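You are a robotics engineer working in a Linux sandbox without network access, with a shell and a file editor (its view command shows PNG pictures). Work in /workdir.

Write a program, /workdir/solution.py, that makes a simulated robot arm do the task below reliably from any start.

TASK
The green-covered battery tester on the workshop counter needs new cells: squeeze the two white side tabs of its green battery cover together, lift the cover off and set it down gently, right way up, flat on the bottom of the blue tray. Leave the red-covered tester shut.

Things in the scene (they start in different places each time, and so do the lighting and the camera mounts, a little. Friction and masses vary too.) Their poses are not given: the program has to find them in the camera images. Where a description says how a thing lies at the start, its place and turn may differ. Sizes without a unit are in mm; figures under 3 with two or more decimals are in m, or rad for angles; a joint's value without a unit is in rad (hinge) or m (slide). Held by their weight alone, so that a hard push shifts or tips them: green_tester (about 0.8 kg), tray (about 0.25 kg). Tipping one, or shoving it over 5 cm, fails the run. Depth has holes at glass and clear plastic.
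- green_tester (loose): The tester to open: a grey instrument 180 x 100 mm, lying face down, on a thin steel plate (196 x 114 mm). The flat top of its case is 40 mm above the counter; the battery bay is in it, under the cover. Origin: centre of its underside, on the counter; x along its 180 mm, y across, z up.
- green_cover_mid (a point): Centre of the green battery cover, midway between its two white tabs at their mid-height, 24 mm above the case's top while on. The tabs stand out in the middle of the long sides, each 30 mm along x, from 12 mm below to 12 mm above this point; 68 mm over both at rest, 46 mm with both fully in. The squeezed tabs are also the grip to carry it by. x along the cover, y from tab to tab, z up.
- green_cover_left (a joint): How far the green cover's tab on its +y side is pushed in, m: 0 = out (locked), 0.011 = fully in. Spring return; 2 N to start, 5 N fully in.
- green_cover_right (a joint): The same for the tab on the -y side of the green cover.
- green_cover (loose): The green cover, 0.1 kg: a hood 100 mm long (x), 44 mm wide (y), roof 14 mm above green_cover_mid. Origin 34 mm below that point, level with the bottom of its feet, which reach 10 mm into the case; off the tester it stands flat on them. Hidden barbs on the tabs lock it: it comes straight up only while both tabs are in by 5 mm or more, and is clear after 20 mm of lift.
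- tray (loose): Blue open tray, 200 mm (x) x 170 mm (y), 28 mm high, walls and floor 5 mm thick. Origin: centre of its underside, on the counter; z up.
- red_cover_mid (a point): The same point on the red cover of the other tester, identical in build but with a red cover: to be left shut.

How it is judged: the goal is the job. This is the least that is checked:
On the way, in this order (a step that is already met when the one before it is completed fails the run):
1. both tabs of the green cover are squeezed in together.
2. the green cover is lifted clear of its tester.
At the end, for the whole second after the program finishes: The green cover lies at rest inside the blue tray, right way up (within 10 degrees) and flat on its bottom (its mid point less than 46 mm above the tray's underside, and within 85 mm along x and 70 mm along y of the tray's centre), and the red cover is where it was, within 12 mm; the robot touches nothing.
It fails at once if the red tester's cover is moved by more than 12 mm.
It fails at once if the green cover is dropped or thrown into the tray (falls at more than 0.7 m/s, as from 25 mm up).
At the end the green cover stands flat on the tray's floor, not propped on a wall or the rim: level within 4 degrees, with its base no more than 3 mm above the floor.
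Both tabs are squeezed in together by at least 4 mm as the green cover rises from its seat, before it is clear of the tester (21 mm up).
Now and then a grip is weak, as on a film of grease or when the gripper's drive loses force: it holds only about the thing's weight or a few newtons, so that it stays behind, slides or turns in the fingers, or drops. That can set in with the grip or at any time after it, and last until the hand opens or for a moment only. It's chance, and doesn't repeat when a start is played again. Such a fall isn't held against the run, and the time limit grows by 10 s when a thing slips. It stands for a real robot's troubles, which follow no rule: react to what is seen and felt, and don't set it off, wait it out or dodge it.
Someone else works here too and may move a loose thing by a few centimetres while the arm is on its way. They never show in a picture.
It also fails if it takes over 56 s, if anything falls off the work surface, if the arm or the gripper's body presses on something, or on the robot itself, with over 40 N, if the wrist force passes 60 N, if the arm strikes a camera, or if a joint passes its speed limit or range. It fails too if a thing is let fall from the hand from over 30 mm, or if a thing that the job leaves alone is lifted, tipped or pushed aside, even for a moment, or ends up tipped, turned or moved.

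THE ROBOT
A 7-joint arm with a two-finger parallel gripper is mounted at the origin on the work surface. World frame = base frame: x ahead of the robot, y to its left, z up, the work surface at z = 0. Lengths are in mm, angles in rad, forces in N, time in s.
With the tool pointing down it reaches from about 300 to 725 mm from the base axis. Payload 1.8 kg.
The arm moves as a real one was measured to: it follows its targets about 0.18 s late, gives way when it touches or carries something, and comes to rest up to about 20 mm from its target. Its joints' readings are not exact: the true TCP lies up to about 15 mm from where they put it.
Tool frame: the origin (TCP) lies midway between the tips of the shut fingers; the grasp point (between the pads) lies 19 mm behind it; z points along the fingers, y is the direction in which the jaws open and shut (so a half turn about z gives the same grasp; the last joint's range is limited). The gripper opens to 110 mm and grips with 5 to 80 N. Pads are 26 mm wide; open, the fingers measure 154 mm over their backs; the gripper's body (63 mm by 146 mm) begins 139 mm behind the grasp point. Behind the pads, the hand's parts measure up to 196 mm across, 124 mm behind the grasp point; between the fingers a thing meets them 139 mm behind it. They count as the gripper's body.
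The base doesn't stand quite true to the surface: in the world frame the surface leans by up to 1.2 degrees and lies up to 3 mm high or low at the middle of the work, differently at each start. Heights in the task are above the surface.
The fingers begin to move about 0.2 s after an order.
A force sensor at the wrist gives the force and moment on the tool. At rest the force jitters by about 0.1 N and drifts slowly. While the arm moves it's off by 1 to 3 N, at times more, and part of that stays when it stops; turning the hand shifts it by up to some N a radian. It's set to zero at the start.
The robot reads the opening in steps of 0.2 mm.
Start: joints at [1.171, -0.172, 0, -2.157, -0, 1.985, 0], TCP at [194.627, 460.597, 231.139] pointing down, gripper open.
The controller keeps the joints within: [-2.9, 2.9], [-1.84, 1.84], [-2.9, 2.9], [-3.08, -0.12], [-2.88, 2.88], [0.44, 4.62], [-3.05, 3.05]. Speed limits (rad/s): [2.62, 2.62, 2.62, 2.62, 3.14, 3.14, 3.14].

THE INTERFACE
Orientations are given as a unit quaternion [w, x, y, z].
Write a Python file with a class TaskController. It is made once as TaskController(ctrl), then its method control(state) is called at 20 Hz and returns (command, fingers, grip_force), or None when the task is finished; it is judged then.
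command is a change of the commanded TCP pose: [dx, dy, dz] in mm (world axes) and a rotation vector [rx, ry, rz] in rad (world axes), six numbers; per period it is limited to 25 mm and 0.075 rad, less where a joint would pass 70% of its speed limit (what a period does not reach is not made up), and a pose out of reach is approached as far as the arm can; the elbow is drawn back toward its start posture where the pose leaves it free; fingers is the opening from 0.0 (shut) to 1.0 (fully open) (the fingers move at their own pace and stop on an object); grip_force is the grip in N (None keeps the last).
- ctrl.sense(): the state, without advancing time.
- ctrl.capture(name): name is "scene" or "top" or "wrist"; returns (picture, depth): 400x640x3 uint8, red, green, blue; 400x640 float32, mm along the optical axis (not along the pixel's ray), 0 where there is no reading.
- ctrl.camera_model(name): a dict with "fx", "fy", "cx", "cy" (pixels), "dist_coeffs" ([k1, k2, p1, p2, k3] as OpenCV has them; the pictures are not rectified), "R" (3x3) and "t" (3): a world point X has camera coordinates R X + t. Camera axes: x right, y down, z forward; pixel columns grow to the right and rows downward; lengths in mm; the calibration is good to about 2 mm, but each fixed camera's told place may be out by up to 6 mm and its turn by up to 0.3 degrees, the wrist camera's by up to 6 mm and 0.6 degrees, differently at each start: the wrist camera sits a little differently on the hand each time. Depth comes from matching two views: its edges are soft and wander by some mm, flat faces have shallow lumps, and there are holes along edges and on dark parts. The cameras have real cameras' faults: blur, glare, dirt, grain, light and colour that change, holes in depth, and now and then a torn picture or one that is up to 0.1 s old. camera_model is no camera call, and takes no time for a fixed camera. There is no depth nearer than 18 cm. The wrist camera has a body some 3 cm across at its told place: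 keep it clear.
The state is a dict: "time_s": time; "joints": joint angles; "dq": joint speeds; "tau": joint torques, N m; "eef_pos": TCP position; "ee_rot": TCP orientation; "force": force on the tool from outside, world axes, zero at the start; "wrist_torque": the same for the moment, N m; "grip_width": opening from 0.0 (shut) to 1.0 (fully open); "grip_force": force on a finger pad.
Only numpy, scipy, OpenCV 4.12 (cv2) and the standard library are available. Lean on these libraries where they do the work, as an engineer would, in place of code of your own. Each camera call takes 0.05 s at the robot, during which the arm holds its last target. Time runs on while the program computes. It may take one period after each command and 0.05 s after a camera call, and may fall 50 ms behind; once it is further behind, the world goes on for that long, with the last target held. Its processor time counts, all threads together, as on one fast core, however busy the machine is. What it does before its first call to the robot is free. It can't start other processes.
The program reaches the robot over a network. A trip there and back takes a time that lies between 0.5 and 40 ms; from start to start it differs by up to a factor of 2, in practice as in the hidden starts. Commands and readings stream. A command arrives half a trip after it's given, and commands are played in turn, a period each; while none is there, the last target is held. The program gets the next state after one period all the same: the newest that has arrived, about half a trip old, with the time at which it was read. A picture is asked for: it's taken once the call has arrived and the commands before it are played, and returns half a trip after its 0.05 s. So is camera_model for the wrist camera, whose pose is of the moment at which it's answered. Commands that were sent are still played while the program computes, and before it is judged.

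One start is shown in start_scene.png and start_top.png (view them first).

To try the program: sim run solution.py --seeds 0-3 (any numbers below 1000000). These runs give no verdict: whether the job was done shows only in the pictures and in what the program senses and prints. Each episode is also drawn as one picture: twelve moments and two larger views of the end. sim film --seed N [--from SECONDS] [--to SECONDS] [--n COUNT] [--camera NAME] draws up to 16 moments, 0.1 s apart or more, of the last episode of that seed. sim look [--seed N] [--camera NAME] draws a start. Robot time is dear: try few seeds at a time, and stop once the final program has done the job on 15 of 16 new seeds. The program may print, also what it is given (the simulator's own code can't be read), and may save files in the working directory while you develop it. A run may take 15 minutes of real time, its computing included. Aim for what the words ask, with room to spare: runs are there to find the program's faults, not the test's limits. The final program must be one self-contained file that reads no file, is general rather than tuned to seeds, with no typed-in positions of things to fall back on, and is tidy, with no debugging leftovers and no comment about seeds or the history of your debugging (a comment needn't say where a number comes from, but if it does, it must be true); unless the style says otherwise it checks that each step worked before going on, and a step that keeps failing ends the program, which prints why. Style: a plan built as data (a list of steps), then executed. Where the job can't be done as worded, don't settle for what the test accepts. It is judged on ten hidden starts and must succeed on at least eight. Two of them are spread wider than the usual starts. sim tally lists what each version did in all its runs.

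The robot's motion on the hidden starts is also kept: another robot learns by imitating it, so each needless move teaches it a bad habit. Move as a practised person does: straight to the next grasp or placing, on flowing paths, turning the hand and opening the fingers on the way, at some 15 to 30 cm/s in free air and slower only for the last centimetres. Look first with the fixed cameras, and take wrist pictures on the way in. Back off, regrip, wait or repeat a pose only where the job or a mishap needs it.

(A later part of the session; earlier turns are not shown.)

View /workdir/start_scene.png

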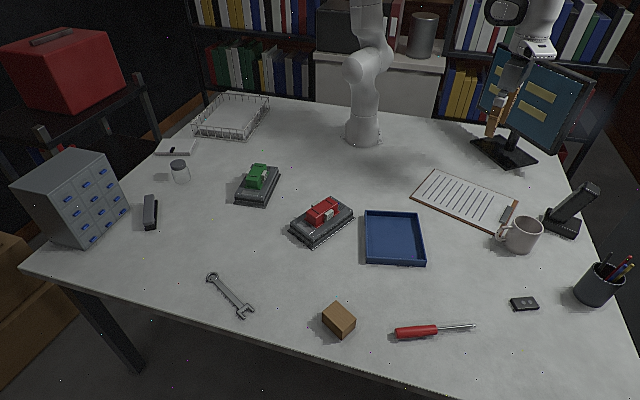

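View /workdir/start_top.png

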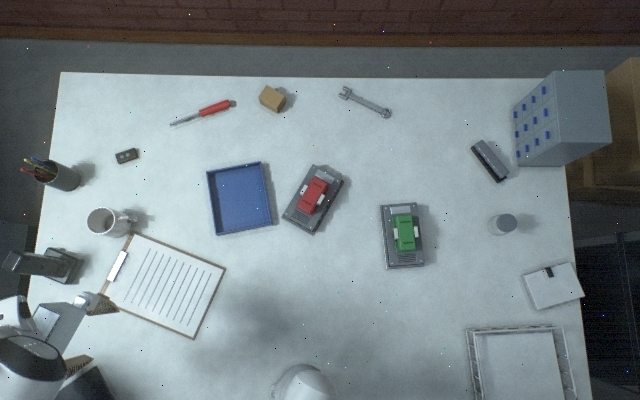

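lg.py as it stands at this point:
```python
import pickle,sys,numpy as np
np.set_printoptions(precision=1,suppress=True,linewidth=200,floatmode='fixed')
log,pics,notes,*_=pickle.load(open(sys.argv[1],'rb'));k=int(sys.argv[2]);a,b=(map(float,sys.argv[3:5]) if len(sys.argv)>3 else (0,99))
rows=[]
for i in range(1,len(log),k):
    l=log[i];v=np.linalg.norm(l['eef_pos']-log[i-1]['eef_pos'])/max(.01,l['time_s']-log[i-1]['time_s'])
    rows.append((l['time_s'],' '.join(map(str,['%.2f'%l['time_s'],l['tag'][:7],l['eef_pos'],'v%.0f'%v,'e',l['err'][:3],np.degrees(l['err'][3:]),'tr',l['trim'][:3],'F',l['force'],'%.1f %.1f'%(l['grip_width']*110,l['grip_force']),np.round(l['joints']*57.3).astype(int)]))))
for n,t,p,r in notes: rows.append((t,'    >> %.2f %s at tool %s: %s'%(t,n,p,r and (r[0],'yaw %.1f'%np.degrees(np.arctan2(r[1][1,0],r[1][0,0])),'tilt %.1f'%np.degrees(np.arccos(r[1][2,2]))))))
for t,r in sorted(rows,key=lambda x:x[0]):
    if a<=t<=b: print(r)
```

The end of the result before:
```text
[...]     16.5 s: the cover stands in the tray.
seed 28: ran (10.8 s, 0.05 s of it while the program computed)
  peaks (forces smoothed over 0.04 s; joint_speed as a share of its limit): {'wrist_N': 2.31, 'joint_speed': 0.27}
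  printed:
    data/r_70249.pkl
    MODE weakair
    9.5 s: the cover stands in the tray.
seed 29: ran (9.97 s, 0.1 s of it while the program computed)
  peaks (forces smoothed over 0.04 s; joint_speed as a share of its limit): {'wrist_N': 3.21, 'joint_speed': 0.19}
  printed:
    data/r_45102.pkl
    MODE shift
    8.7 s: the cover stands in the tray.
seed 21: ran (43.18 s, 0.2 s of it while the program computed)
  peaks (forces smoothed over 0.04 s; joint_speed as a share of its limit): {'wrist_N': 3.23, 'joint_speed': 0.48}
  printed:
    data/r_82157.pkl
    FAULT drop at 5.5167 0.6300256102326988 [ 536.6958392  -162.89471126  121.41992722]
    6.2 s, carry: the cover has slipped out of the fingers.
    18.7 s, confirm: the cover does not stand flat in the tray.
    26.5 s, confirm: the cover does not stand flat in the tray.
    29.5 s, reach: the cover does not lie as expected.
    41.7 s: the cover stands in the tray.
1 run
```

```bash
cd /workdir; python3 lg.py data/r_59367.pkl 5 3.5 14;echo; python3 lg.py data/r_82157.pkl 8 26 34; echo; python3 lg.py data/r_45102.pkl 3 2 7.5; echo; python3 lg.py data/r_44575.pkl 3 4.5 9; cp $(ls -t pics/film_*_27.png | head -1) a.png
```

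View /workdir/a.png

```text
3.72 lift [545.9 309.4  60.9] v0 e [-26.2 203.5  30.5] [-0.7 -1.4  6.9] tr [ 0.1  3.8 -0.4] F [-1.0 -1.0  3.6] 43.3 30.0 [  38   21   -8 -111    3  133   36]
3.97 lift [546.3 309.6  62.0] v15 e [-25.7 203.7  31.7] [-0.4 -1.4  6.8] tr [ 0.1  3.8 -0.4] F [-0.7 -1.4 -2.2] 43.3 30.0 [  37   20   -8 -111    3  133   36]
4.22 lift [545.8 311.4  82.2] v136 e [-26.2 205.5  51.9] [ 0.1 -1.6  6.7] tr [ 0.1  3.8 -0.4] F [-0.7  0.5 -1.6] 43.3 30.0 [  37   19   -7 -111    3  132   36]
    >> 4.38 cover at tool [546.6 309.5  97.6]: (array([545.0, 310.4, 111.4]), 'yaw 171.6', 'tilt 2.6')
4.53 carry [555.1 286.6 117.2] v174 e [-17.0 180.7  86.9] [ 0.8 -2.0  4.6] tr [-0.0  3.1 -0.2] F [-1.0  1.8  1.8] 74.4 0.0 [  34   15   -7 -111    2  129   35]
4.78 halt [569.3 216.0 117.1] v335 e [ -2.8 110.1  86.7] [ 0.2 -1.4  1.6] tr [-0.2  2.9 -0.2] F [-0.2 -0.3 -0.9] 13.7 0.0 [  29   13   -9 -114    2  129   32]
5.03 let_go [578.0 148.9 115.1] v180 e [11.5  3.8 -5.7] [-0.2 -0.8 -1.3] tr [-0.5  2.8 -0.0] F [ 0.5 -2.4  0.2] 0.5 0.0 [  24   12  -10 -116    2  128   28]
5.28 let_go [576.4 142.6 115.3] v34 e [ 9.9 -2.5 -5.5] [-0.2 -0.6 -1.4] tr [-2.0  3.3  0.8] F [-0.2  0.3 -0.1] 7.2 0.0 [  24   11  -10 -116    2  128   28]
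    >> 5.54 cover at tool [574.0 148.4 115.4]: None
5.59 inspect [572.8 149.2 115.8] v16 e [ 5.8  4.0 -4.6] [-0.0 -0.3 -0.8] tr [-6.5  1.6  4.0] F [-0.4 -0.2 -0.0] 87.1 0.0 [  23   11   -9 -116    2  128   28]
    >> 5.65 cover at tool [572.7 149.2 115.9]: None
    >> 5.76 cover at tool [571.7 148.9 116.7]: None
5.96 search [569.2 147.1 119.2] v16 e [   5.5 -163.4  -31.7] [ 0.5 -0.8 -0.5] tr [-8.9 -0.1  5.8] F [-0.2 -0.4 -0.1] 88.1 0.0 [  23   10   -9 -116    2  128   27]
6.21 search [564.5 159.4 122.5] v102 e [   0.9 -151.1  -28.4] [ 0.8 -0.6  0.7] tr [-9.2  0.0  6.1] F [-0.0 -1.7 -0.5] 88.1 0.0 [  22   10   -7 -116    2  127   27]
6.46 search [554.7 205.3 132.9] v258 e [  -9.0 -105.2  -17.9] [ 1.4 -0.4  1.6] tr [-8.9  0.3  6.2] F [-0.2 -0.9 -1.2] 88.1 0.0 [  24   10   -4 -115    2  125   31]
6.71 search [548.3 264.7 148.2] v203 e [-15.4 -45.7  -2.6] [ 1.8 -0.2  1.7] tr [-8.5  0.4  6.1] F [-1.1  0.6 -0.1] 88.1 0.0 [  27   12   -2 -110    2  122   36]
6.96 search [548.9 297.3 151.8] v97 e [-14.7 -13.2   0.9] [1.9 0.2 1.6] tr [-7.9  0.4  6.0] F [-0.2  0.3  0.7] 88.1 0.0 [  28   14   -1 -106    2  121   39]
    >> 7.12 cover at tool [550.1 306.6 152.6]: (array([554.4, 303.0,  81.4]), 'yaw 162.2', 'tilt 49.6')
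    >> 7.12 tray at tool [550.1 306.6 152.6]: (array([559.9, 117.9,  12.7]), 'yaw 165.9', 'tilt 2.3')
    >> 7.17 cover at tool [550.6 309.7 152.9]: (array([554.4, 302.6,  81.3]), 'yaw 162.7', 'tilt 50.0')
7.33 reach [551.4 312.4 153.0] v21 e [-3.8 15.6 78.3] [ 32.9 -10.3 -78.4] tr [-6.6  0.3  5.7] F [ 0.0 -1.3 -0.2] 88.1 0.0 [  29   16    0 -102    2  119   40]
7.58 reach [539.5 318.1 154.6] v72 e [-15.7  21.2  79.9] [ 26.9  -9.3 -66.8] tr [-6.3  0.4  5.6] F [-0.6  0.4  1.0] 109.3 0.0 [ 31  20   1 -97  -4 112  35]
7.83 reach [536.5 326.8 150.1] v26 e [-18.7  30.0  75.4] [ 22.1  -7.5 -54.5] tr [-6.1  0.4  5.6] F [-0.3 -0.0 -0.3] 110.0 0.0 [ 33  24   2 -91  -8 107  27]
8.07 reach [536.0 328.3 145.4] v18 e [-20.7  28.5  70.0] [ 16.5  -4.5 -39.9] tr [-5.8  0.4  5.5] F [-0.7  0.8  0.3] 110.0 0.0 [ 36  26   2 -88 -13 104  18]
    >> 8.13 cover at tool [536.0 328.4 145.3]: (array([555.4, 306.1,  81.1]), 'yaw 162.3', 'tilt 49.6')
8.38 reach [535.9 331.3 140.0] v22 e [-20.4  31.0  65.5] [ 12.4  -3.2 -28.9] tr [-5.6  0.4  5.5] F [ 0.3 -0.2 -0.0] 110.0 0.0 [ 38  28   3 -86 -18 102   9]
8.63 reach [537.4 336.6 134.9] v30 e [-19.0  36.3  60.4] [  8.1  -2.0 -17.0] tr [-5.4  0.3  5.5] F [ 1.2 -0.4  0.1] 110.0 0.0 [ 41  30   3 -86 -23 102   1]
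8.88 reach [537.0 334.9 129.6] v37 e [-19.3  34.6  55.1] [ 3.2 -0.2 -6.3] tr [-5.3  0.2  5.5] F [0.2 0.8 0.1] 110.0 0.0 [ 43  30   3 -87 -27 102  -7]
9.13 reach [537.6 327.5 113.3] v98 e [-18.7  27.2  38.8] [ 0.9  0.7 -1.3] tr [-4.7 -0.3  5.3] F [-0.9  0.8 -0.8] 110.0 0.0 [ 44  30   1 -90 -29 105 -10]
    >> 9.30 cover at tool [539.7 321.2 106.5]: (array([554.9, 306.3,  77.1]), 'yaw 162.7', 'tilt 49.2')
9.45 reach [542.7 317.4 104.9] v11 e [-13.2  16.7  30.5] [ 0.1  1.0 -1.2] tr [-1.0 -0.8  5.0] F [ 0.1 -0.1  0.6] 110.0 0.0 [ 44  30   0 -92 -29 106 -11]
9.70 reach [545.5 320.4 104.5] v13 e [-10.4  19.8  30.1] [ 0.2  0.5 -0.5] tr [ 1.5 -1.8  4.6] F [-0.0  0.2 -0.0] 110.0 0.0 [ 45  30  -1 -92 -29 107 -11]
9.95 reach [548.1 319.4 103.3] v16 e [-7.8 18.7 28.9] [ 0.1  0.2 -0.1] tr [ 2.7 -3.1  4.6] F [-0.2 -0.1  0.3] 110.0 0.0 [ 46  30  -2 -92 -29 108 -11]
10.20 reach [551.7 312.6  94.7] v69 e [-4.2 11.9 20.3] [ 0.1 -0.1  0.1] tr [ 2.9 -4.1  4.2] F [0.0 0.6 0.3] 110.0 0.0 [ 46  30  -3 -94 -29 110 -11]
    >> 10.42 cover at tool [553.4 305.0  86.1]: (array([552.3, 310.8,  80.3]), 'yaw 163.0', 'tilt 49.1')
10.52 reach [554.2 300.3  80.0] v41 e [ 0.9 -4.8  6.4] [-0.0 -0.4 -0.3] tr [ 3.3 -3.6  3.2] F [-0.1 -0.4 -0.4] 110.0 0.0 [ 46  30  -5 -96 -29 112 -11]
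10.77 reach [553.8 300.1  75.3] v16 e [ 0.5 -5.0  1.7] [-0.2 -0.3 -0.0] tr [ 3.6 -2.1  2.4] F [-0.0  0.4  0.2] 110.0 0.0 [ 47  31  -5 -96 -29 113 -11]
11.02 squeeze [552.5 302.7  75.0] v5 e [-0.8 -2.4  1.4] [-0.4 -0.4  0.4] tr [ 3.6 -1.8  2.2] F [-0.2  0.3  0.0] 110.0 0.0 [ 48  31  -6 -96 -29 113 -12]
11.27 lift [553.5 302.6  75.4] v5 e [-17.9 197.7  32.7] [-49.5  -7.1 -10.8] tr [ 3.6 -1.8  2.2] F [-0.1  0.5 -0.1] 97.8 30.0 [ 48  31  -6 -96 -29 113 -12]
11.52 lift [554.5 302.2  76.4] v10 e [-16.9 197.4  33.7] [-49.6  -7.4 -10.7] tr [ 3.6 -1.8  2.2] F [-0.7  0.2 -1.3] 97.8 30.0 [ 48  31  -7 -96 -29 113 -12]
11.77 lift [558.9 303.8  92.2] v116 e [-12.5 199.0  49.5] [-49.3  -8.0 -10.4] tr [ 3.6 -1.8  2.2] F [ 0.2  0.1 -1.3] 97.8 30.0 [ 49  30  -7 -96 -29 112 -13]
12.07 carry [566.1 286.6 128.5] v119 e [ -5.2 181.7  85.8] [-48.5  -8.2 -10.3] tr [ 2.9 -2.2  2.4] F [-0.5  2.8  0.4] 97.8 30.0 [ 49  25  -9 -98 -29 112 -16]
12.32 carry [574.7 248.2 131.2] v172 e [  3.3 143.3  88.5] [-41.6  -6.0  -8.8] tr [ 2.5 -2.5  2.5] F [ 1.3 -0.5 -0.4] 97.8 30.0 [  43   18  -10 -107  -25  120  -23]
12.57 carry [573.2 222.4 131.3] v67 e [  1.9 117.6  88.5] [-34.2  -4.4  -7.2] tr [ 2.1 -2.5  2.5] F [ 0.4  0.0 -0.1] 97.8 30.0 [  38   12  -10 -115  -19  128  -32]
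12.82 carry [568.9 209.0 129.5] v61 e [ -2.4 104.1  86.7] [-26.8  -2.9  -5.2] tr [ 1.7 -2.5  2.7] F [-0.2 -0.1 -0.5] 97.8 30.0 [  34    8  -10 -120  -10  134  -42]
13.07 carry [568.0 191.8 128.7] v71 e [-3.4 86.9 85.9] [-19.4  -1.5  -3.5] tr [ 1.3 -2.5  3.0] F [-0.3 -0.3 -0.2] 97.8 30.0 [  29    6  -11 -124    1  138  -55]
13.32 carry [567.7 173.9 128.8] v74 e [-3.6 69.1 86.0] [-12.2  -0.4  -1.9] tr [ 1.1 -2.6  3.2] F [ 0.6  1.0 -0.5] 97.8 30.0 [  25    4  -11 -126   13  138  -70]
    >> 13.53 tray at tool [571.3 160.5 128.9]: (array([554.1, 118.6,   7.9]), 'yaw 165.6', 'tilt 2.2')
13.63 carry [571.3 144.2 129.3] v122 e [18.5 26.6 91.9] [-3.6  1.2 -0.4] tr [ 0.7 -2.5  3.5] F [ 0.5  0.1 -0.4] 97.8 30.0 [  19    4  -13 -127   26  136  -87]
13.88 carry [562.0 116.5 116.1] v159 e [ 9.3 -1.1 78.8] [-0.4  1.1  0.5] tr [ 0.2 -2.3  3.5] F [-0.2 -1.1 -1.0] 97.8 30.0 [  16    4  -13 -129   32  136  -96]

26.18 rise [ 629.6 -343.4   58.0] v130 e [  1.9  -5.1 -57.0] [-1.0 -0.5  0.8] tr [ 1.9 -4.2  0.1] F [-0.3 -1.0 -0.3] 110.0 0.0 [-29  37   2 -85  -5 123  56]
    >> 26.54 cover at tool [ 630.1 -345.1  103.6]: (array([ 624.7, -338.5,   50.6]), 'yaw 15.6', 'tilt 80.9')
    >> 26.54 tray at tool [ 630.1 -345.1  103.6]: (array([ 624.4, -333.5,   10.2]), 'yaw 7.7', 'tilt 2.6')
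    >> 26.59 cover at tool [ 630.1 -345.1  108.1]: (array([ 624.9, -338.8,   49.9]), 'yaw 15.8', 'tilt 81.1')
    >> 26.59 tray at tool [ 630.1 -345.1  108.1]: (array([ 624.0, -333.5,    9.5]), 'yaw 8.0', 'tilt 2.7')
    >> 26.65 cover at tool [ 630.2 -345.1  111.1]: (array([ 624.6, -339.1,   49.9]), 'yaw 15.7', 'tilt 81.2')
26.75 reach [ 630.2 -344.8  112.2] v6 e [ 3.7  1.6 66.2] [36.6  7.0 -7.7] tr [ 1.0 -1.7  0.6] F [-0.3 -1.0 -0.1] 110.0 0.0 [-29  33   2 -83  -5 117  56]
27.15 reach [ 637.6 -324.8  105.6] v68 e [11.1 21.5 59.5] [27.7  6.1 -4.5] tr [-0.1 -0.4  1.0] F [0.1 0.5 0.6] 110.0 0.0 [-22  28  -1 -94 -13 128  63]
    >> 27.26 cover at tool [ 636.9 -321.7  105.3]: (array([ 627.3, -335.4,   52.0]), 'yaw 16.9', 'tilt 81.1')
27.61 reach [ 629.6 -313.8  103.3] v37 e [ 0.2 28.8 55.1] [13.9  4.1 -2.5] tr [-0.9 -0.2  1.3] F [-0.3 -0.4 -0.0] 110.0 0.0 [ -13   22   -6 -109  -32  139   79]
28.01 reach [ 623.8 -307.3   93.0] v35 e [-5.6 35.4 44.8] [2.8 1.6 0.2] tr [-1.5  0.1  1.6] F [-0.8  0.3  0.0] 110.0 0.0 [  -5   20  -12 -116  -53  144   99]
    >> 28.37 cover at tool [ 617.6 -315.5   77.2]: (array([ 629.2, -324.8,   51.6]), 'yaw 16.4', 'tilt 80.8')
28.47 reach [ 615.4 -322.8   67.9] v64 e [-15.9   9.2  20.1] [0.1 1.1 1.2] tr [ 0.8 -1.5  1.2] F [-0.8 -1.1  0.4] 110.0 0.5 [  -3   23  -15 -118  -60  148  106]
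28.87 reach [ 621.9 -320.4   64.5] v28 e [-9.4 11.6 16.7] [0.2 0.2 0.7] tr [ 6.4 -1.2  1.2] F [-0.2 -0.4  0.2] 110.0 0.1 [  -3   24  -16 -117  -60  148  107]
29.27 reach [ 628.2 -319.0   63.6] v19 e [-3.1 13.0 15.8] [ 0.0 -0.3  0.6] tr [ 8.1 -0.9  1.1] F [-0.8 -0.4  1.0] 110.0 0.2 [  -3   25  -16 -116  -60  148  108]
    >> 29.53 cover at tool [ 629.7 -322.5   56.0]: (array([ 630.7, -320.9,   48.9]), 'yaw 162.4', 'tilt 92.3')
29.73 rise [ 630.0 -329.8   48.0] v28 e [ -2.4   1.0 -67.4] [-37.9 -10.6   0.9] tr [ 8.7 -3.9 -0.2] F [-0.1 -0.9 -0.6] 110.0 0.0 [  -3   28  -16 -114  -60  148  108]
30.13 rise [ 638.3 -331.2   63.1] v70 e [  6.0  -0.4 -52.3] [-33.6 -10.5  -0.5] tr [ 8.0 -3.6  1.3] F [ 0.0 -0.4 -0.8] 110.0 0.1 [  -6   26  -14 -112  -51  148   99]
30.53 rise [ 636.4 -338.6   85.3] v36 e [  4.1  -7.8 -30.2] [-22.6  -7.8  -0.8] tr [ 7.5 -3.2  1.6] F [ 0.5 -1.4 -0.2] 110.0 0.0 [ -16   25   -6 -107  -30  144   76]
30.93 rise [ 629.8 -334.6  101.3] v33 e [ -2.5  -3.8 -14.2] [-12.0  -4.1  -0.9] tr [ 7.4 -2.7  1.6] F [-0.3 -0.5  0.5] 110.0 0.0 [-23  26  -1 -99 -14 132  60]
    >> 31.29 cover at tool [ 628.3 -334.9  109.2]: (array([ 628.6, -333.5,   49.2]), 'yaw 163.5', 'tilt 92.9')
    >> 31.29 tray at tool [ 628.3 -334.9  109.2]: (array([ 625.3, -333.9,   10.3]), 'yaw 7.9', 'tilt 2.6')
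    >> 31.35 cover at tool [ 628.7 -335.6  111.3]: (array([ 628.6, -333.6,   49.3]), 'yaw 163.4', 'tilt 92.8')
31.45 reach [ 632.2 -339.4  115.6] v39 e [ 5.8  1.7 68.8] [43.9  0.1 29.6] tr [ 8.1 -0.9  1.5] F [-0.8 -1.7  0.6] 110.0 0.0 [-28  33   2 -83  -4 117  50]
31.85 reach [ 652.9 -310.9  108.2] v89 e [26.5 30.3 61.4] [36.4  0.4 24.1] tr [7.4 0.6 1.6] F [ 1.0 -0.6  1.3] 110.0 0.0 [-20  33  -1 -85 -12 120  65]
32.25 reach [ 650.9 -300.9  106.1] v16 e [24.5 40.3 59.3] [25.0  0.6 16.4] tr [6.8 0.4 1.8] F [-0.5  0.0 -0.1] 110.0 0.0 [-11  32  -6 -89 -22 121  83]
    >> 32.46 cover at tool [ 650.9 -297.2  106.8]: (array([ 632.9, -329.0,   52.2]), 'yaw 163.2', 'tilt 92.6')
32.71 reach [ 646.0 -289.3  101.5] v52 e [15.4 47.2 51.9] [13.2 -0.1  8.8] tr [6.2 0.0 1.9] F [-0.4 -0.5  0.8] 110.0 0.0 [ -1  34 -11 -90 -31 119 102]
33.11 reach [ 643.0 -285.8   87.4] v62 e [12.4 50.7 37.7] [ 3.3 -0.1  1.6] tr [ 6.2 -0.8  2.2] F [0.2 0.8 0.6] 110.0 0.0 [  5  41 -15 -85 -35 113 115]
    >> 33.37 cover at tool [ 638.0 -300.5   72.6]: (array([ 635.4, -324.7,   53.1]), 'yaw 163.5', 'tilt 93.0')
33.57 reach [ 633.1 -317.7   64.4] v37 e [-0.1 14.5 13.9] [ 0.8  0.7 -0.6] tr [ 7.0 -3.3  2.9] F [-0.3 -1.0 -0.1] 110.0 0.0 [  5  45 -18 -84 -36 114 117]
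33.97 reach [ 637.8 -318.5   64.5] v20 e [ 4.7 13.8 13.9] [ 0.4  0.1 -0.2] tr [ 8.2 -3.0  3.4] F [-0.4  0.1  0.6] 110.0 0.0 [  5  45 -18 -83 -37 114 118]

2.08 reach [490.3 155.3 211.7] v284 e [-94.7  80.8 163.4] [ 0.3 -0.0  7.3] tr [ 1.1 -1.2  0.2] F [0.3 0.2 0.0] 110.0 0.0 [  36   -7  -17 -123   -3  116   16]
2.23 reach [519.0 125.9 208.5] v267 e [-66.0  51.4 160.3] [-0.2 -0.3  3.0] tr [ 1.1 -1.2  0.2] F [ 1.8 -0.3  1.1] 110.0 0.0 [  33   -3  -18 -120   -3  116   16]
2.38 reach [545.8 100.4 198.8] v251 e [-39.1  25.9 150.5] [-0.3 -0.4  0.2] tr [ 1.3 -1.2  0.2] F [ 0.7 -0.9  0.1] 110.0 0.0 [  30    1  -19 -116   -1  117   15]
2.52 reach [567.3  80.7 176.7] v243 e [-17.7   6.2 128.4] [-0.4 -0.5 -0.6] tr [ 1.5 -1.1  0.2] F [0.8 0.3 0.9] 110.0 0.0 [  28    5  -19 -115    0  120   13]
    >> 2.64 cover at tool [573.4  75.0 163.0]: (array([626.4,  28.1,  70.7]), 'yaw 165.4', 'tilt 2.6')
2.74 reach [581.5  68.6 132.3] v192 e [-45.1  41.0  74.6] [-0.1  1.4 10.2] tr [ 1.9 -0.7  0.2] F [ 0.1 -0.1 -1.8] 110.0 0.0 [  26   10  -19 -115    1  124   11]
2.89 reach [588.4  67.3 107.7] v167 e [-33.9  34.5  40.0] [-0.4  1.1  7.7] tr [ 2.2 -0.4  0.1] F [ 0.3  0.2 -0.6] 110.0 0.0 [  25   13  -18 -115    2  127   11]
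    >> 2.95 cover at tool [588.9  66.8 106.5]: (array([625.4,  29.8,  72.4]), 'yaw 165.3', 'tilt 2.5')
3.10 reach [597.3  50.6  85.3] v111 e [-26.2  15.6  24.9] [-0.7  0.8  3.9] tr [ 2.7 -0.3  0.2] F [-0.6 -1.1 -1.7] 110.0 0.0 [  24   16  -18 -115    3  130   14]
    >> 3.16 cover at tool [597.6  49.9  85.1]: (array([625.4,  30.7,  72.2]), 'yaw 164.9', 'tilt 2.4')
3.31 reach [610.4  35.1  88.8] v106 e [-15.2   5.0  29.6] [-0.7 -0.0  2.4] tr [ 3.1 -0.1  0.4] F [-0.3 -0.9 -0.6] 110.0 0.0 [  22   17  -18 -113    3  130   15]
3.46 reach [620.4  28.9  94.3] v70 e [-5.2 -1.3 35.1] [-0.5 -0.9  1.5] tr [3.5 0.4 0.6] F [-0.1 -1.0  0.3] 110.0 0.0 [  20   17  -17 -112    3  130   15]
3.61 reach [623.5  26.8  92.2] v38 e [-2.1 -3.4 33.1] [-0.4 -0.8  1.1] tr [3.8 1.3 0.4] F [ 0.1 -0.9  1.4] 110.0 0.0 [  19   18  -17 -111    3  130   15]
3.76 reach [620.5  27.4  81.7] v84 e [-5.1 -2.8 22.5] [-0.4  0.0  0.8] tr [ 4.9  2.3 -0.3] F [-0.1  0.0  0.1] 110.0 0.0 [  18   19  -16 -111    3  130   16]
3.91 reach [619.6  28.7  70.0] v74 e [-5.3  0.1  6.5] [-0.3  0.5 -0.1] tr [ 7.3  3.0 -0.5] F [ 0.2 -0.5 -0.3] 110.0 0.0 [  17   20  -15 -111    3  131   16]
    >> 3.98 cover at tool [619.7  28.8  68.9]: (array([625.2,  29.6,  70.7]), 'yaw 165.5', 'tilt 2.5')
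4.12 squeeze [621.8  29.5  59.1] v35 e [-3.6  0.5 -0.1] [-0.2  0.5 -0.2] tr [ 8.3  3.2 -0.3] F [-0.1 -1.0  0.2] 110.0 0.0 [  16   21  -14 -111    3  132   16]
4.28 squeeze [623.6  29.7  56.8] v12 e [-1.8  0.7 -2.4] [-0.1  0.4 -0.3] tr [ 8.3  3.2 -0.3] F [ 0.1 -0.7  0.2] 110.0 0.0 [  16   22  -13 -110    3  132   16]
4.42 squeeze [624.6  30.2  57.0] v9 e [-0.8  1.2 -2.2] [ 0.2  0.3 -0.3] tr [ 8.3  3.2 -0.3] F [-0.0 -0.5 -0.0] 87.1 0.0 [  15   22  -12 -110    3  132   16]
4.58 squeeze [625.6  30.0  57.4] v13 e [ 0.1  0.9 -1.8] [ 0.3  0.2 -0.4] tr [ 8.3  3.2 -0.3] F [ 0.5 -0.7 -1.1] 43.1 30.0 [  15   22  -12 -110    3  132   16]
4.72 lift [625.8  30.5  57.3] v4 e [  87.4 -239.2   40.1] [ -0.5  -1.3 -10.6] tr [ 8.3  3.2 -0.3] F [-0.6 -2.0  1.0] 43.1 30.0 [  14   22  -11 -110    3  132   16]
4.88 lift [626.4  30.6  57.6] v7 e [  88.1 -239.2   40.4] [ -0.4  -1.4 -10.6] tr [ 8.3  3.2 -0.3] F [-1.2 -1.6 -1.3] 43.1 30.0 [  13   22  -11 -110    3  132   16]
5.03 lift [628.3  31.9  60.1] v35 e [  89.9 -237.9   42.9] [ -0.2  -1.5 -10.6] tr [ 8.3  3.2 -0.3] F [-0.7 -1.1 -2.5] 43.1 30.0 [  13   22  -10 -110    3  132   16]
5.17 lift [630.3  34.0  72.5] v115 e [  92.0 -235.8   55.2] [ -0.1  -1.5 -10.5] tr [ 8.3  3.2 -0.3] F [-0.0 -0.3 -1.9] 43.1 30.0 [  13   21  -10 -109    3  130   17]
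    >> 5.33 cover at tool [632.3  39.2  87.7]: (array([632.5,  41.0, 101.5]), 'yaw 164.3', 'tilt 2.3')
5.38 carry [631.2  48.4 100.6] v159 e [  92.9 -221.4   83.4] [  0.3  -2.1 -10.6] tr [ 7.8  3.0 -0.1] F [-0.1 -1.1 -0.2] 43.1 30.0 [  13   19   -9 -108    2  128   18]
5.53 carry [626.4  70.2 112.2] v195 e [  88.0 -199.6   94.9] [  0.5  -2.0 -10.2] tr [ 7.5  3.0 -0.0] F [ 1.0 -1.7 -0.3] 43.1 30.0 [  13   17   -7 -108    2  126   20]
5.68 carry [615.6 110.0 113.9] v307 e [  77.3 -159.8   96.6] [ 0.7 -1.7 -8.4] tr [7.3 3.1 0.0] F [ 0.5 -0.7 -1.5] 43.1 30.0 [  15   16   -5 -109    1  126   23]
5.83 carry [600.0 155.0 111.3] v313 e [  61.7 -114.8   94.0] [ 1.0 -1.1 -5.8] tr [7.2 3.0 0.1] F [ 0.8 -0.5 -0.9] 43.1 30.0 [  18   16   -3 -109    1  126   24]
5.98 carry [584.1 195.3 109.8] v277 e [ 45.8 -74.5  92.6] [ 1.2 -0.6 -3.2] tr [7.1 3.0 0.1] F [ 0.4 -0.4 -1.5] 43.1 30.0 [  20   16   -1 -110    1  126   26]
    >> 6.14 cover at tool [573.4 221.9 109.7]: (array([573.8, 223.0, 123.5]), 'yaw 173.9', 'tilt 0.3')
    >> 6.14 tray at tool [573.4 221.9 109.7]: (array([511.3, 301.7,  -1.4]), 'yaw 4.2', 'tilt 2.4')
6.19 carry [563.4 244.9 109.3] v251 e [ 53.0 -57.7  85.6] [ 2.4  1.5 -9.5] tr [7.0 2.9 0.2] F [ 0.3  0.4 -1.3] 43.1 30.0 [  23   16    1 -110    0  126   28]
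6.34 carry [548.0 268.7 104.3] v183 e [ 37.7 -33.9  80.5] [ 2.0  1.7 -7.7] tr [6.9 2.8 0.2] F [ 0.3  0.2 -0.1] 43.1 30.0 [  24   16    2 -110    0  126   30]
6.49 carry [532.9 288.4  86.9] v212 e [ 22.6 -14.2  63.1] [ 1.3  1.2 -4.1] tr [6.7 2.8 0.1] F [-0.8 -0.3 -1.1] 43.1 30.0 [  26   16    3 -112   -2  129   30]
    >> 6.61 cover at tool [526.3 295.7  77.5]: (array([526.4, 297.3,  91.2]), 'yaw 0.7', 'tilt 1.7')
    >> 6.61 tray at tool [526.3 295.7  77.5]: (array([511.7, 299.5,  -0.3]), 'yaw 4.6', 'tilt 2.2')
6.71 carry [515.1 305.7  59.3] v123 e [ 4.6  3.2 34.4] [ 0.5  1.1 -1.4] tr [6.4 2.3 0.1] F [-0.5  1.0 -2.4] 43.1 30.0 [  28   18    3 -115   -3  133   30]
6.86 carry [513.0 306.7  47.7] v71 e [ 2.6  4.2 17.6] [ 0.4  0.8 -1.1] tr [6.1 1.4 0.2] F [ 0.2 -0.1 -1.5] 43.1 30.0 [  28   19    3 -116   -3  134   30]
    >> 6.92 cover at tool [513.0 306.7  47.2]: (array([513.2, 308.7,  61.0]), 'yaw 2.8', 'tilt 1.8')
    >> 6.92 tray at tool [513.0 306.7  47.2]: (array([512.7, 300.9,   1.2]), 'yaw 4.8', 'tilt 2.1')
7.07 set_dow [512.3 306.3  36.8] v40 e [ 2.1  4.0 10.4] [ 0.4  0.8 -1.0] tr [6.1 1.4 0.2] F [-0.2 -0.5 -0.9] 43.1 30.0 [  28   19    3 -117   -3  136   30]
7.22 set_dow [512.0 306.1  31.5] v33 e [1.8 3.7 5.1] [ 0.5  0.7 -0.9] tr [6.1 1.4 0.2] F [-0.1 -0.3 -1.3] 43.1 30.0 [  28   20    3 -117   -4  137   30]
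7.37 set_dow [511.9 305.5  27.5] v24 e [1.7 3.2 3.6] [ 0.5  0.6 -1.0] tr [6.1 1.4 0.2] F [ 0.3 -0.2 -1.1] 43.1 30.0 [  28   20    3 -117   -4  137   30]

4.53 squeeze [ 473.0 -225.7   55.5] v6 e [ 0.5 -1.1 -0.1] [-0.1  0.3 -0.2] tr [ 5.0 -1.8 -0.9] F [0.2 0.0 0.2] 101.0 0.0 [  -2    7  -22 -132    2  139  -36]
4.67 squeeze [ 473.2 -225.3   55.1] v3 e [ 0.8 -0.7 -0.5] [ 0.0  0.2 -0.2] tr [ 5.0 -1.8 -0.9] F [-1.7  0.7  7.1] 44.3 9.9 [  -4    7  -21 -132    2  139  -36]
4.83 lift [ 473.6 -225.4   55.2] v0 e [ -46.5 -516.7   37.1] [-0.9  0.1 17.0] tr [ 5.0 -1.8 -0.9] F [-1.2  0.3  4.0] 43.3 30.0 [  -5    7  -20 -132    2  139  -36]
4.97 lift [ 473.8 -225.2   55.2] v3 e [ -46.3 -516.5   37.1] [-0.8  0.0 17.0] tr [ 5.0 -1.8 -0.9] F [-0.7 -0.2  2.2] 48.0 4.6 [  -6    7  -19 -132    2  139  -36]
5.12 lift [ 474.6 -224.6   56.5] v14 e [ -45.5 -515.9   38.4] [-0.7 -0.1 17.0] tr [ 5.0 -1.8 -0.9] F [-1.6 -0.4 -2.1] 45.0 5.0 [  -7    7  -18 -132    2  139  -36]
5.28 let_go [ 475.5 -224.3   64.0] v79 e [1.9 1.1 8.8] [ 0.4 -0.5  0.1] tr [ 5.0 -1.8 -0.9] F [-0.1 -0.2  0.4] 62.7 0.0 [  -7    6  -17 -132    2  138  -36]
5.42 let_go [ 476.8 -224.2   65.4] v36 e [ 3.2  1.2 10.2] [ 0.4 -0.7  0.1] tr [ 5.0 -1.8 -0.9] F [-0.2  0.2  0.4] 63.7 0.0 [  -8    6  -16 -132    2  138  -36]
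5.58 rise [ 475.1 -224.1   58.2] v47 e [  1.7   0.1 -51.5] [ 0.6 -0.1  0.1] tr [ 5.0 -1.8 -0.9] F [-0.4 -0.1 -0.2] 86.1 0.0 [  -9    7  -16 -132    2  139  -36]
5.72 rise [ 474.5 -223.5   54.9] v8 e [  1.1   0.7 -54.8] [0.7 0.1 0.1] tr [ 5.0 -1.8 -0.9] F [-0.6 -0.0 -0.3] 87.9 0.0 [ -10    7  -15 -132    2  139  -36]
5.88 rise [ 476.7 -223.6   57.6] v44 e [  3.3   0.6 -52.0] [ 0.6 -0.2  0.2] tr [ 5.0 -1.8 -0.9] F [-0.2 -0.2 -0.3] 88.1 0.0 [ -11    7  -14 -132    2  139  -36]
6.03 rise [ 480.2 -223.3   70.5] v110 e [  6.8   0.9 -39.1] [ 0.7 -0.7  0.3] tr [ 5.0 -1.8 -0.9] F [ 0.3  0.2 -0.3] 88.1 0.0 [ -11    6  -13 -131    1  137  -36]
6.17 rise [ 481.7 -222.8   89.2] v124 e [  8.3   1.4 -20.5] [ 0.8 -1.1  0.6] tr [ 5.0 -1.8 -0.9] F [ 0.2  0.2 -0.6] 88.1 0.0 [ -12    4  -13 -130    1  135  -36]
    >> 6.28 cover at tool [ 481.9 -222.6   95.5]: (array([ 473.4, -224.0,   74.0]), 'yaw 9.6', 'tilt 2.6')
    >> 6.28 tray at tool [ 481.9 -222.6   95.5]: None
    >> 6.33 cover at tool [ 482.0 -222.5   99.9]: (array([ 473.0, -223.8,   73.2]), 'yaw 10.1', 'tilt 2.7')
    >> 6.43 cover at tool [ 482.0 -222.4  104.6]: (array([ 473.2, -223.7,   73.2]), 'yaw 9.9', 'tilt 2.8')
6.48 reach [ 481.5 -222.8  104.6] v6 e [ 8.3  1.3 44.4] [ 0.8 -1.5  0.8] tr [ 1.1 -2.6  0.2] F [0.2 0.1 0.4] 88.1 0.0 [ -13    2  -12 -130    1  134  -36]
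    >> 6.59 cover at tool [ 480.4 -222.9  103.2]: (array([ 471.7, -224.2,   71.7]), 'yaw 10.2', 'tilt 3.0')
6.69 reach [ 474.7 -221.6   93.8] v88 e [ 3.1  2.9 33.6] [ 0.7 -0.3  0.5] tr [-0.6 -3.3 -1.8] F [-0.3  0.8  0.2] 88.1 0.0 [ -13    3  -11 -130    0  134  -35]
6.84 reach [ 471.7 -221.2   79.7] v101 e [ 0.0  3.4 19.5] [0.6 0.3 0.5] tr [-0.5 -4.2 -2.8] F [ 0.5  0.3 -0.7] 88.1 0.0 [ -14    4  -11 -131   -1  135  -35]
    >> 6.99 cover at tool [ 470.3 -222.0   70.5]: (array([ 473.9, -223.7,   73.3]), 'yaw 9.6', 'tilt 2.7')
7.04 reach [ 469.6 -223.2   63.4] v72 e [-4.2  0.8  3.1] [0.2 1.0 0.9] tr [ 0.3 -5.0 -2.7] F [ 0.5 -0.5 -0.4] 88.1 0.0 [ -14    6  -10 -132   -1  137  -35]
7.19 squeeze [ 470.2 -224.3   58.0] v26 e [-3.7 -0.3 -2.3] [0.1 0.9 0.7] tr [ 0.7 -5.1 -2.4] F [ 0.0  0.3 -0.2] 88.1 0.0 [ -15    6  -10 -132   -1  138  -34]
7.34 squeeze [ 471.9 -224.7   57.5] v12 e [-1.9 -0.7 -2.8] [-0.0  0.6  0.4] tr [ 0.7 -5.1 -2.4] F [ 0.0 -0.1 -0.1] 88.1 0.0 [ -15    7  -10 -132   -1  138  -34]
7.49 squeeze [ 472.8 -224.6   57.6] v3 e [-1.1 -0.6 -2.7] [-0.0  0.5  0.2] tr [ 0.7 -5.1 -2.4] F [-0.1 -0.2  0.1] 62.2 0.0 [ -15    7   -9 -132   -1  138  -34]
7.64 lift [ 472.6 -224.4   57.3] v3 e [ -45.4 -515.9   42.3] [-1.1  0.5 17.0] tr [ 0.7 -5.1 -2.4] F [ 0.1 -0.0 -1.1] 43.3 29.9 [ -16    7   -9 -132   -1  138  -34]
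7.79 lift [ 472.6 -224.1   57.2] v2 e [ -45.4 -515.7   42.2] [-1.0  0.5 17.0] tr [ 0.7 -5.1 -2.4] F [-0.1 -0.2 -1.0] 43.3 29.9 [ -16    7   -8 -132   -1  138  -34]
7.94 lift [ 473.1 -224.3   58.5] v20 e [ -44.9 -515.9   43.4] [-1.1  0.4 17.0] tr [ 0.7 -5.1 -2.4] F [-1.2 -0.2 -2.6] 43.3 29.9 [ -17    6   -8 -132   -1  138  -34]
8.09 lift [ 473.3 -224.6   67.5] v88 e [ -44.7 -516.2   52.4] [-1.2  0.3 17.0] tr [ 0.7 -5.1 -2.4] F [ 0.3 -0.0 -2.7] 43.3 29.9 [ -17    5   -8 -132   -1  137  -33]
8.24 carry [ 476.0 -222.3   89.8] v177 e [ -40.7 -510.9   85.4] [-1.2 -0.1 17.0] tr [ 0.6 -5.0 -2.2] F [-0.5 -1.0 -1.6] 43.3 29.9 [ -17    3   -7 -131   -1  134  -33]
    >> 8.30 cover at tool [ 476.2 -221.8   91.4]: (array([ 476.6, -220.2,  106.7]), 'yaw 9.6', 'tilt 2.9')
8.45 carry [ 480.1 -205.7  122.5] v167 e [ -37.8 -497.3  107.5] [-1.3 -0.5 16.8] tr [ 0.5 -4.8 -2.1] F [-1.2 -0.8 -0.3] 43.3 29.9 [ -17    0   -5 -130   -2  130  -31]
8.60 carry [ 485.7 -176.4  133.6] v243 e [ -32.2 -468.0  118.6] [-1.2 -0.5 16.4] tr [ 0.4 -4.7 -2.0] F [ 0.1 -0.6 -0.1] 43.3 29.9 [ -16   -2   -3 -130   -2  129  -27]
8.75 carry [ 492.0 -133.9  134.0] v300 e [ -25.9 -425.5  119.0] [-1.1 -0.3 15.7] tr [ 0.3 -4.6 -1.9] F [ 0.6 -0.1 -1.3] 43.3 29.9 [ -14   -3   -1 -131   -2  129  -22]
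8.90 carry [495.1 -89.9 131.2] v287 e [ -22.9 -381.5  116.2] [-1.2  0.0 14.6] tr [ 0.2 -4.5 -1.9] F [ 0.6  0.3 -1.9] 43.3 29.9 [ -12   -4    2 -132   -2  129  -16]
```

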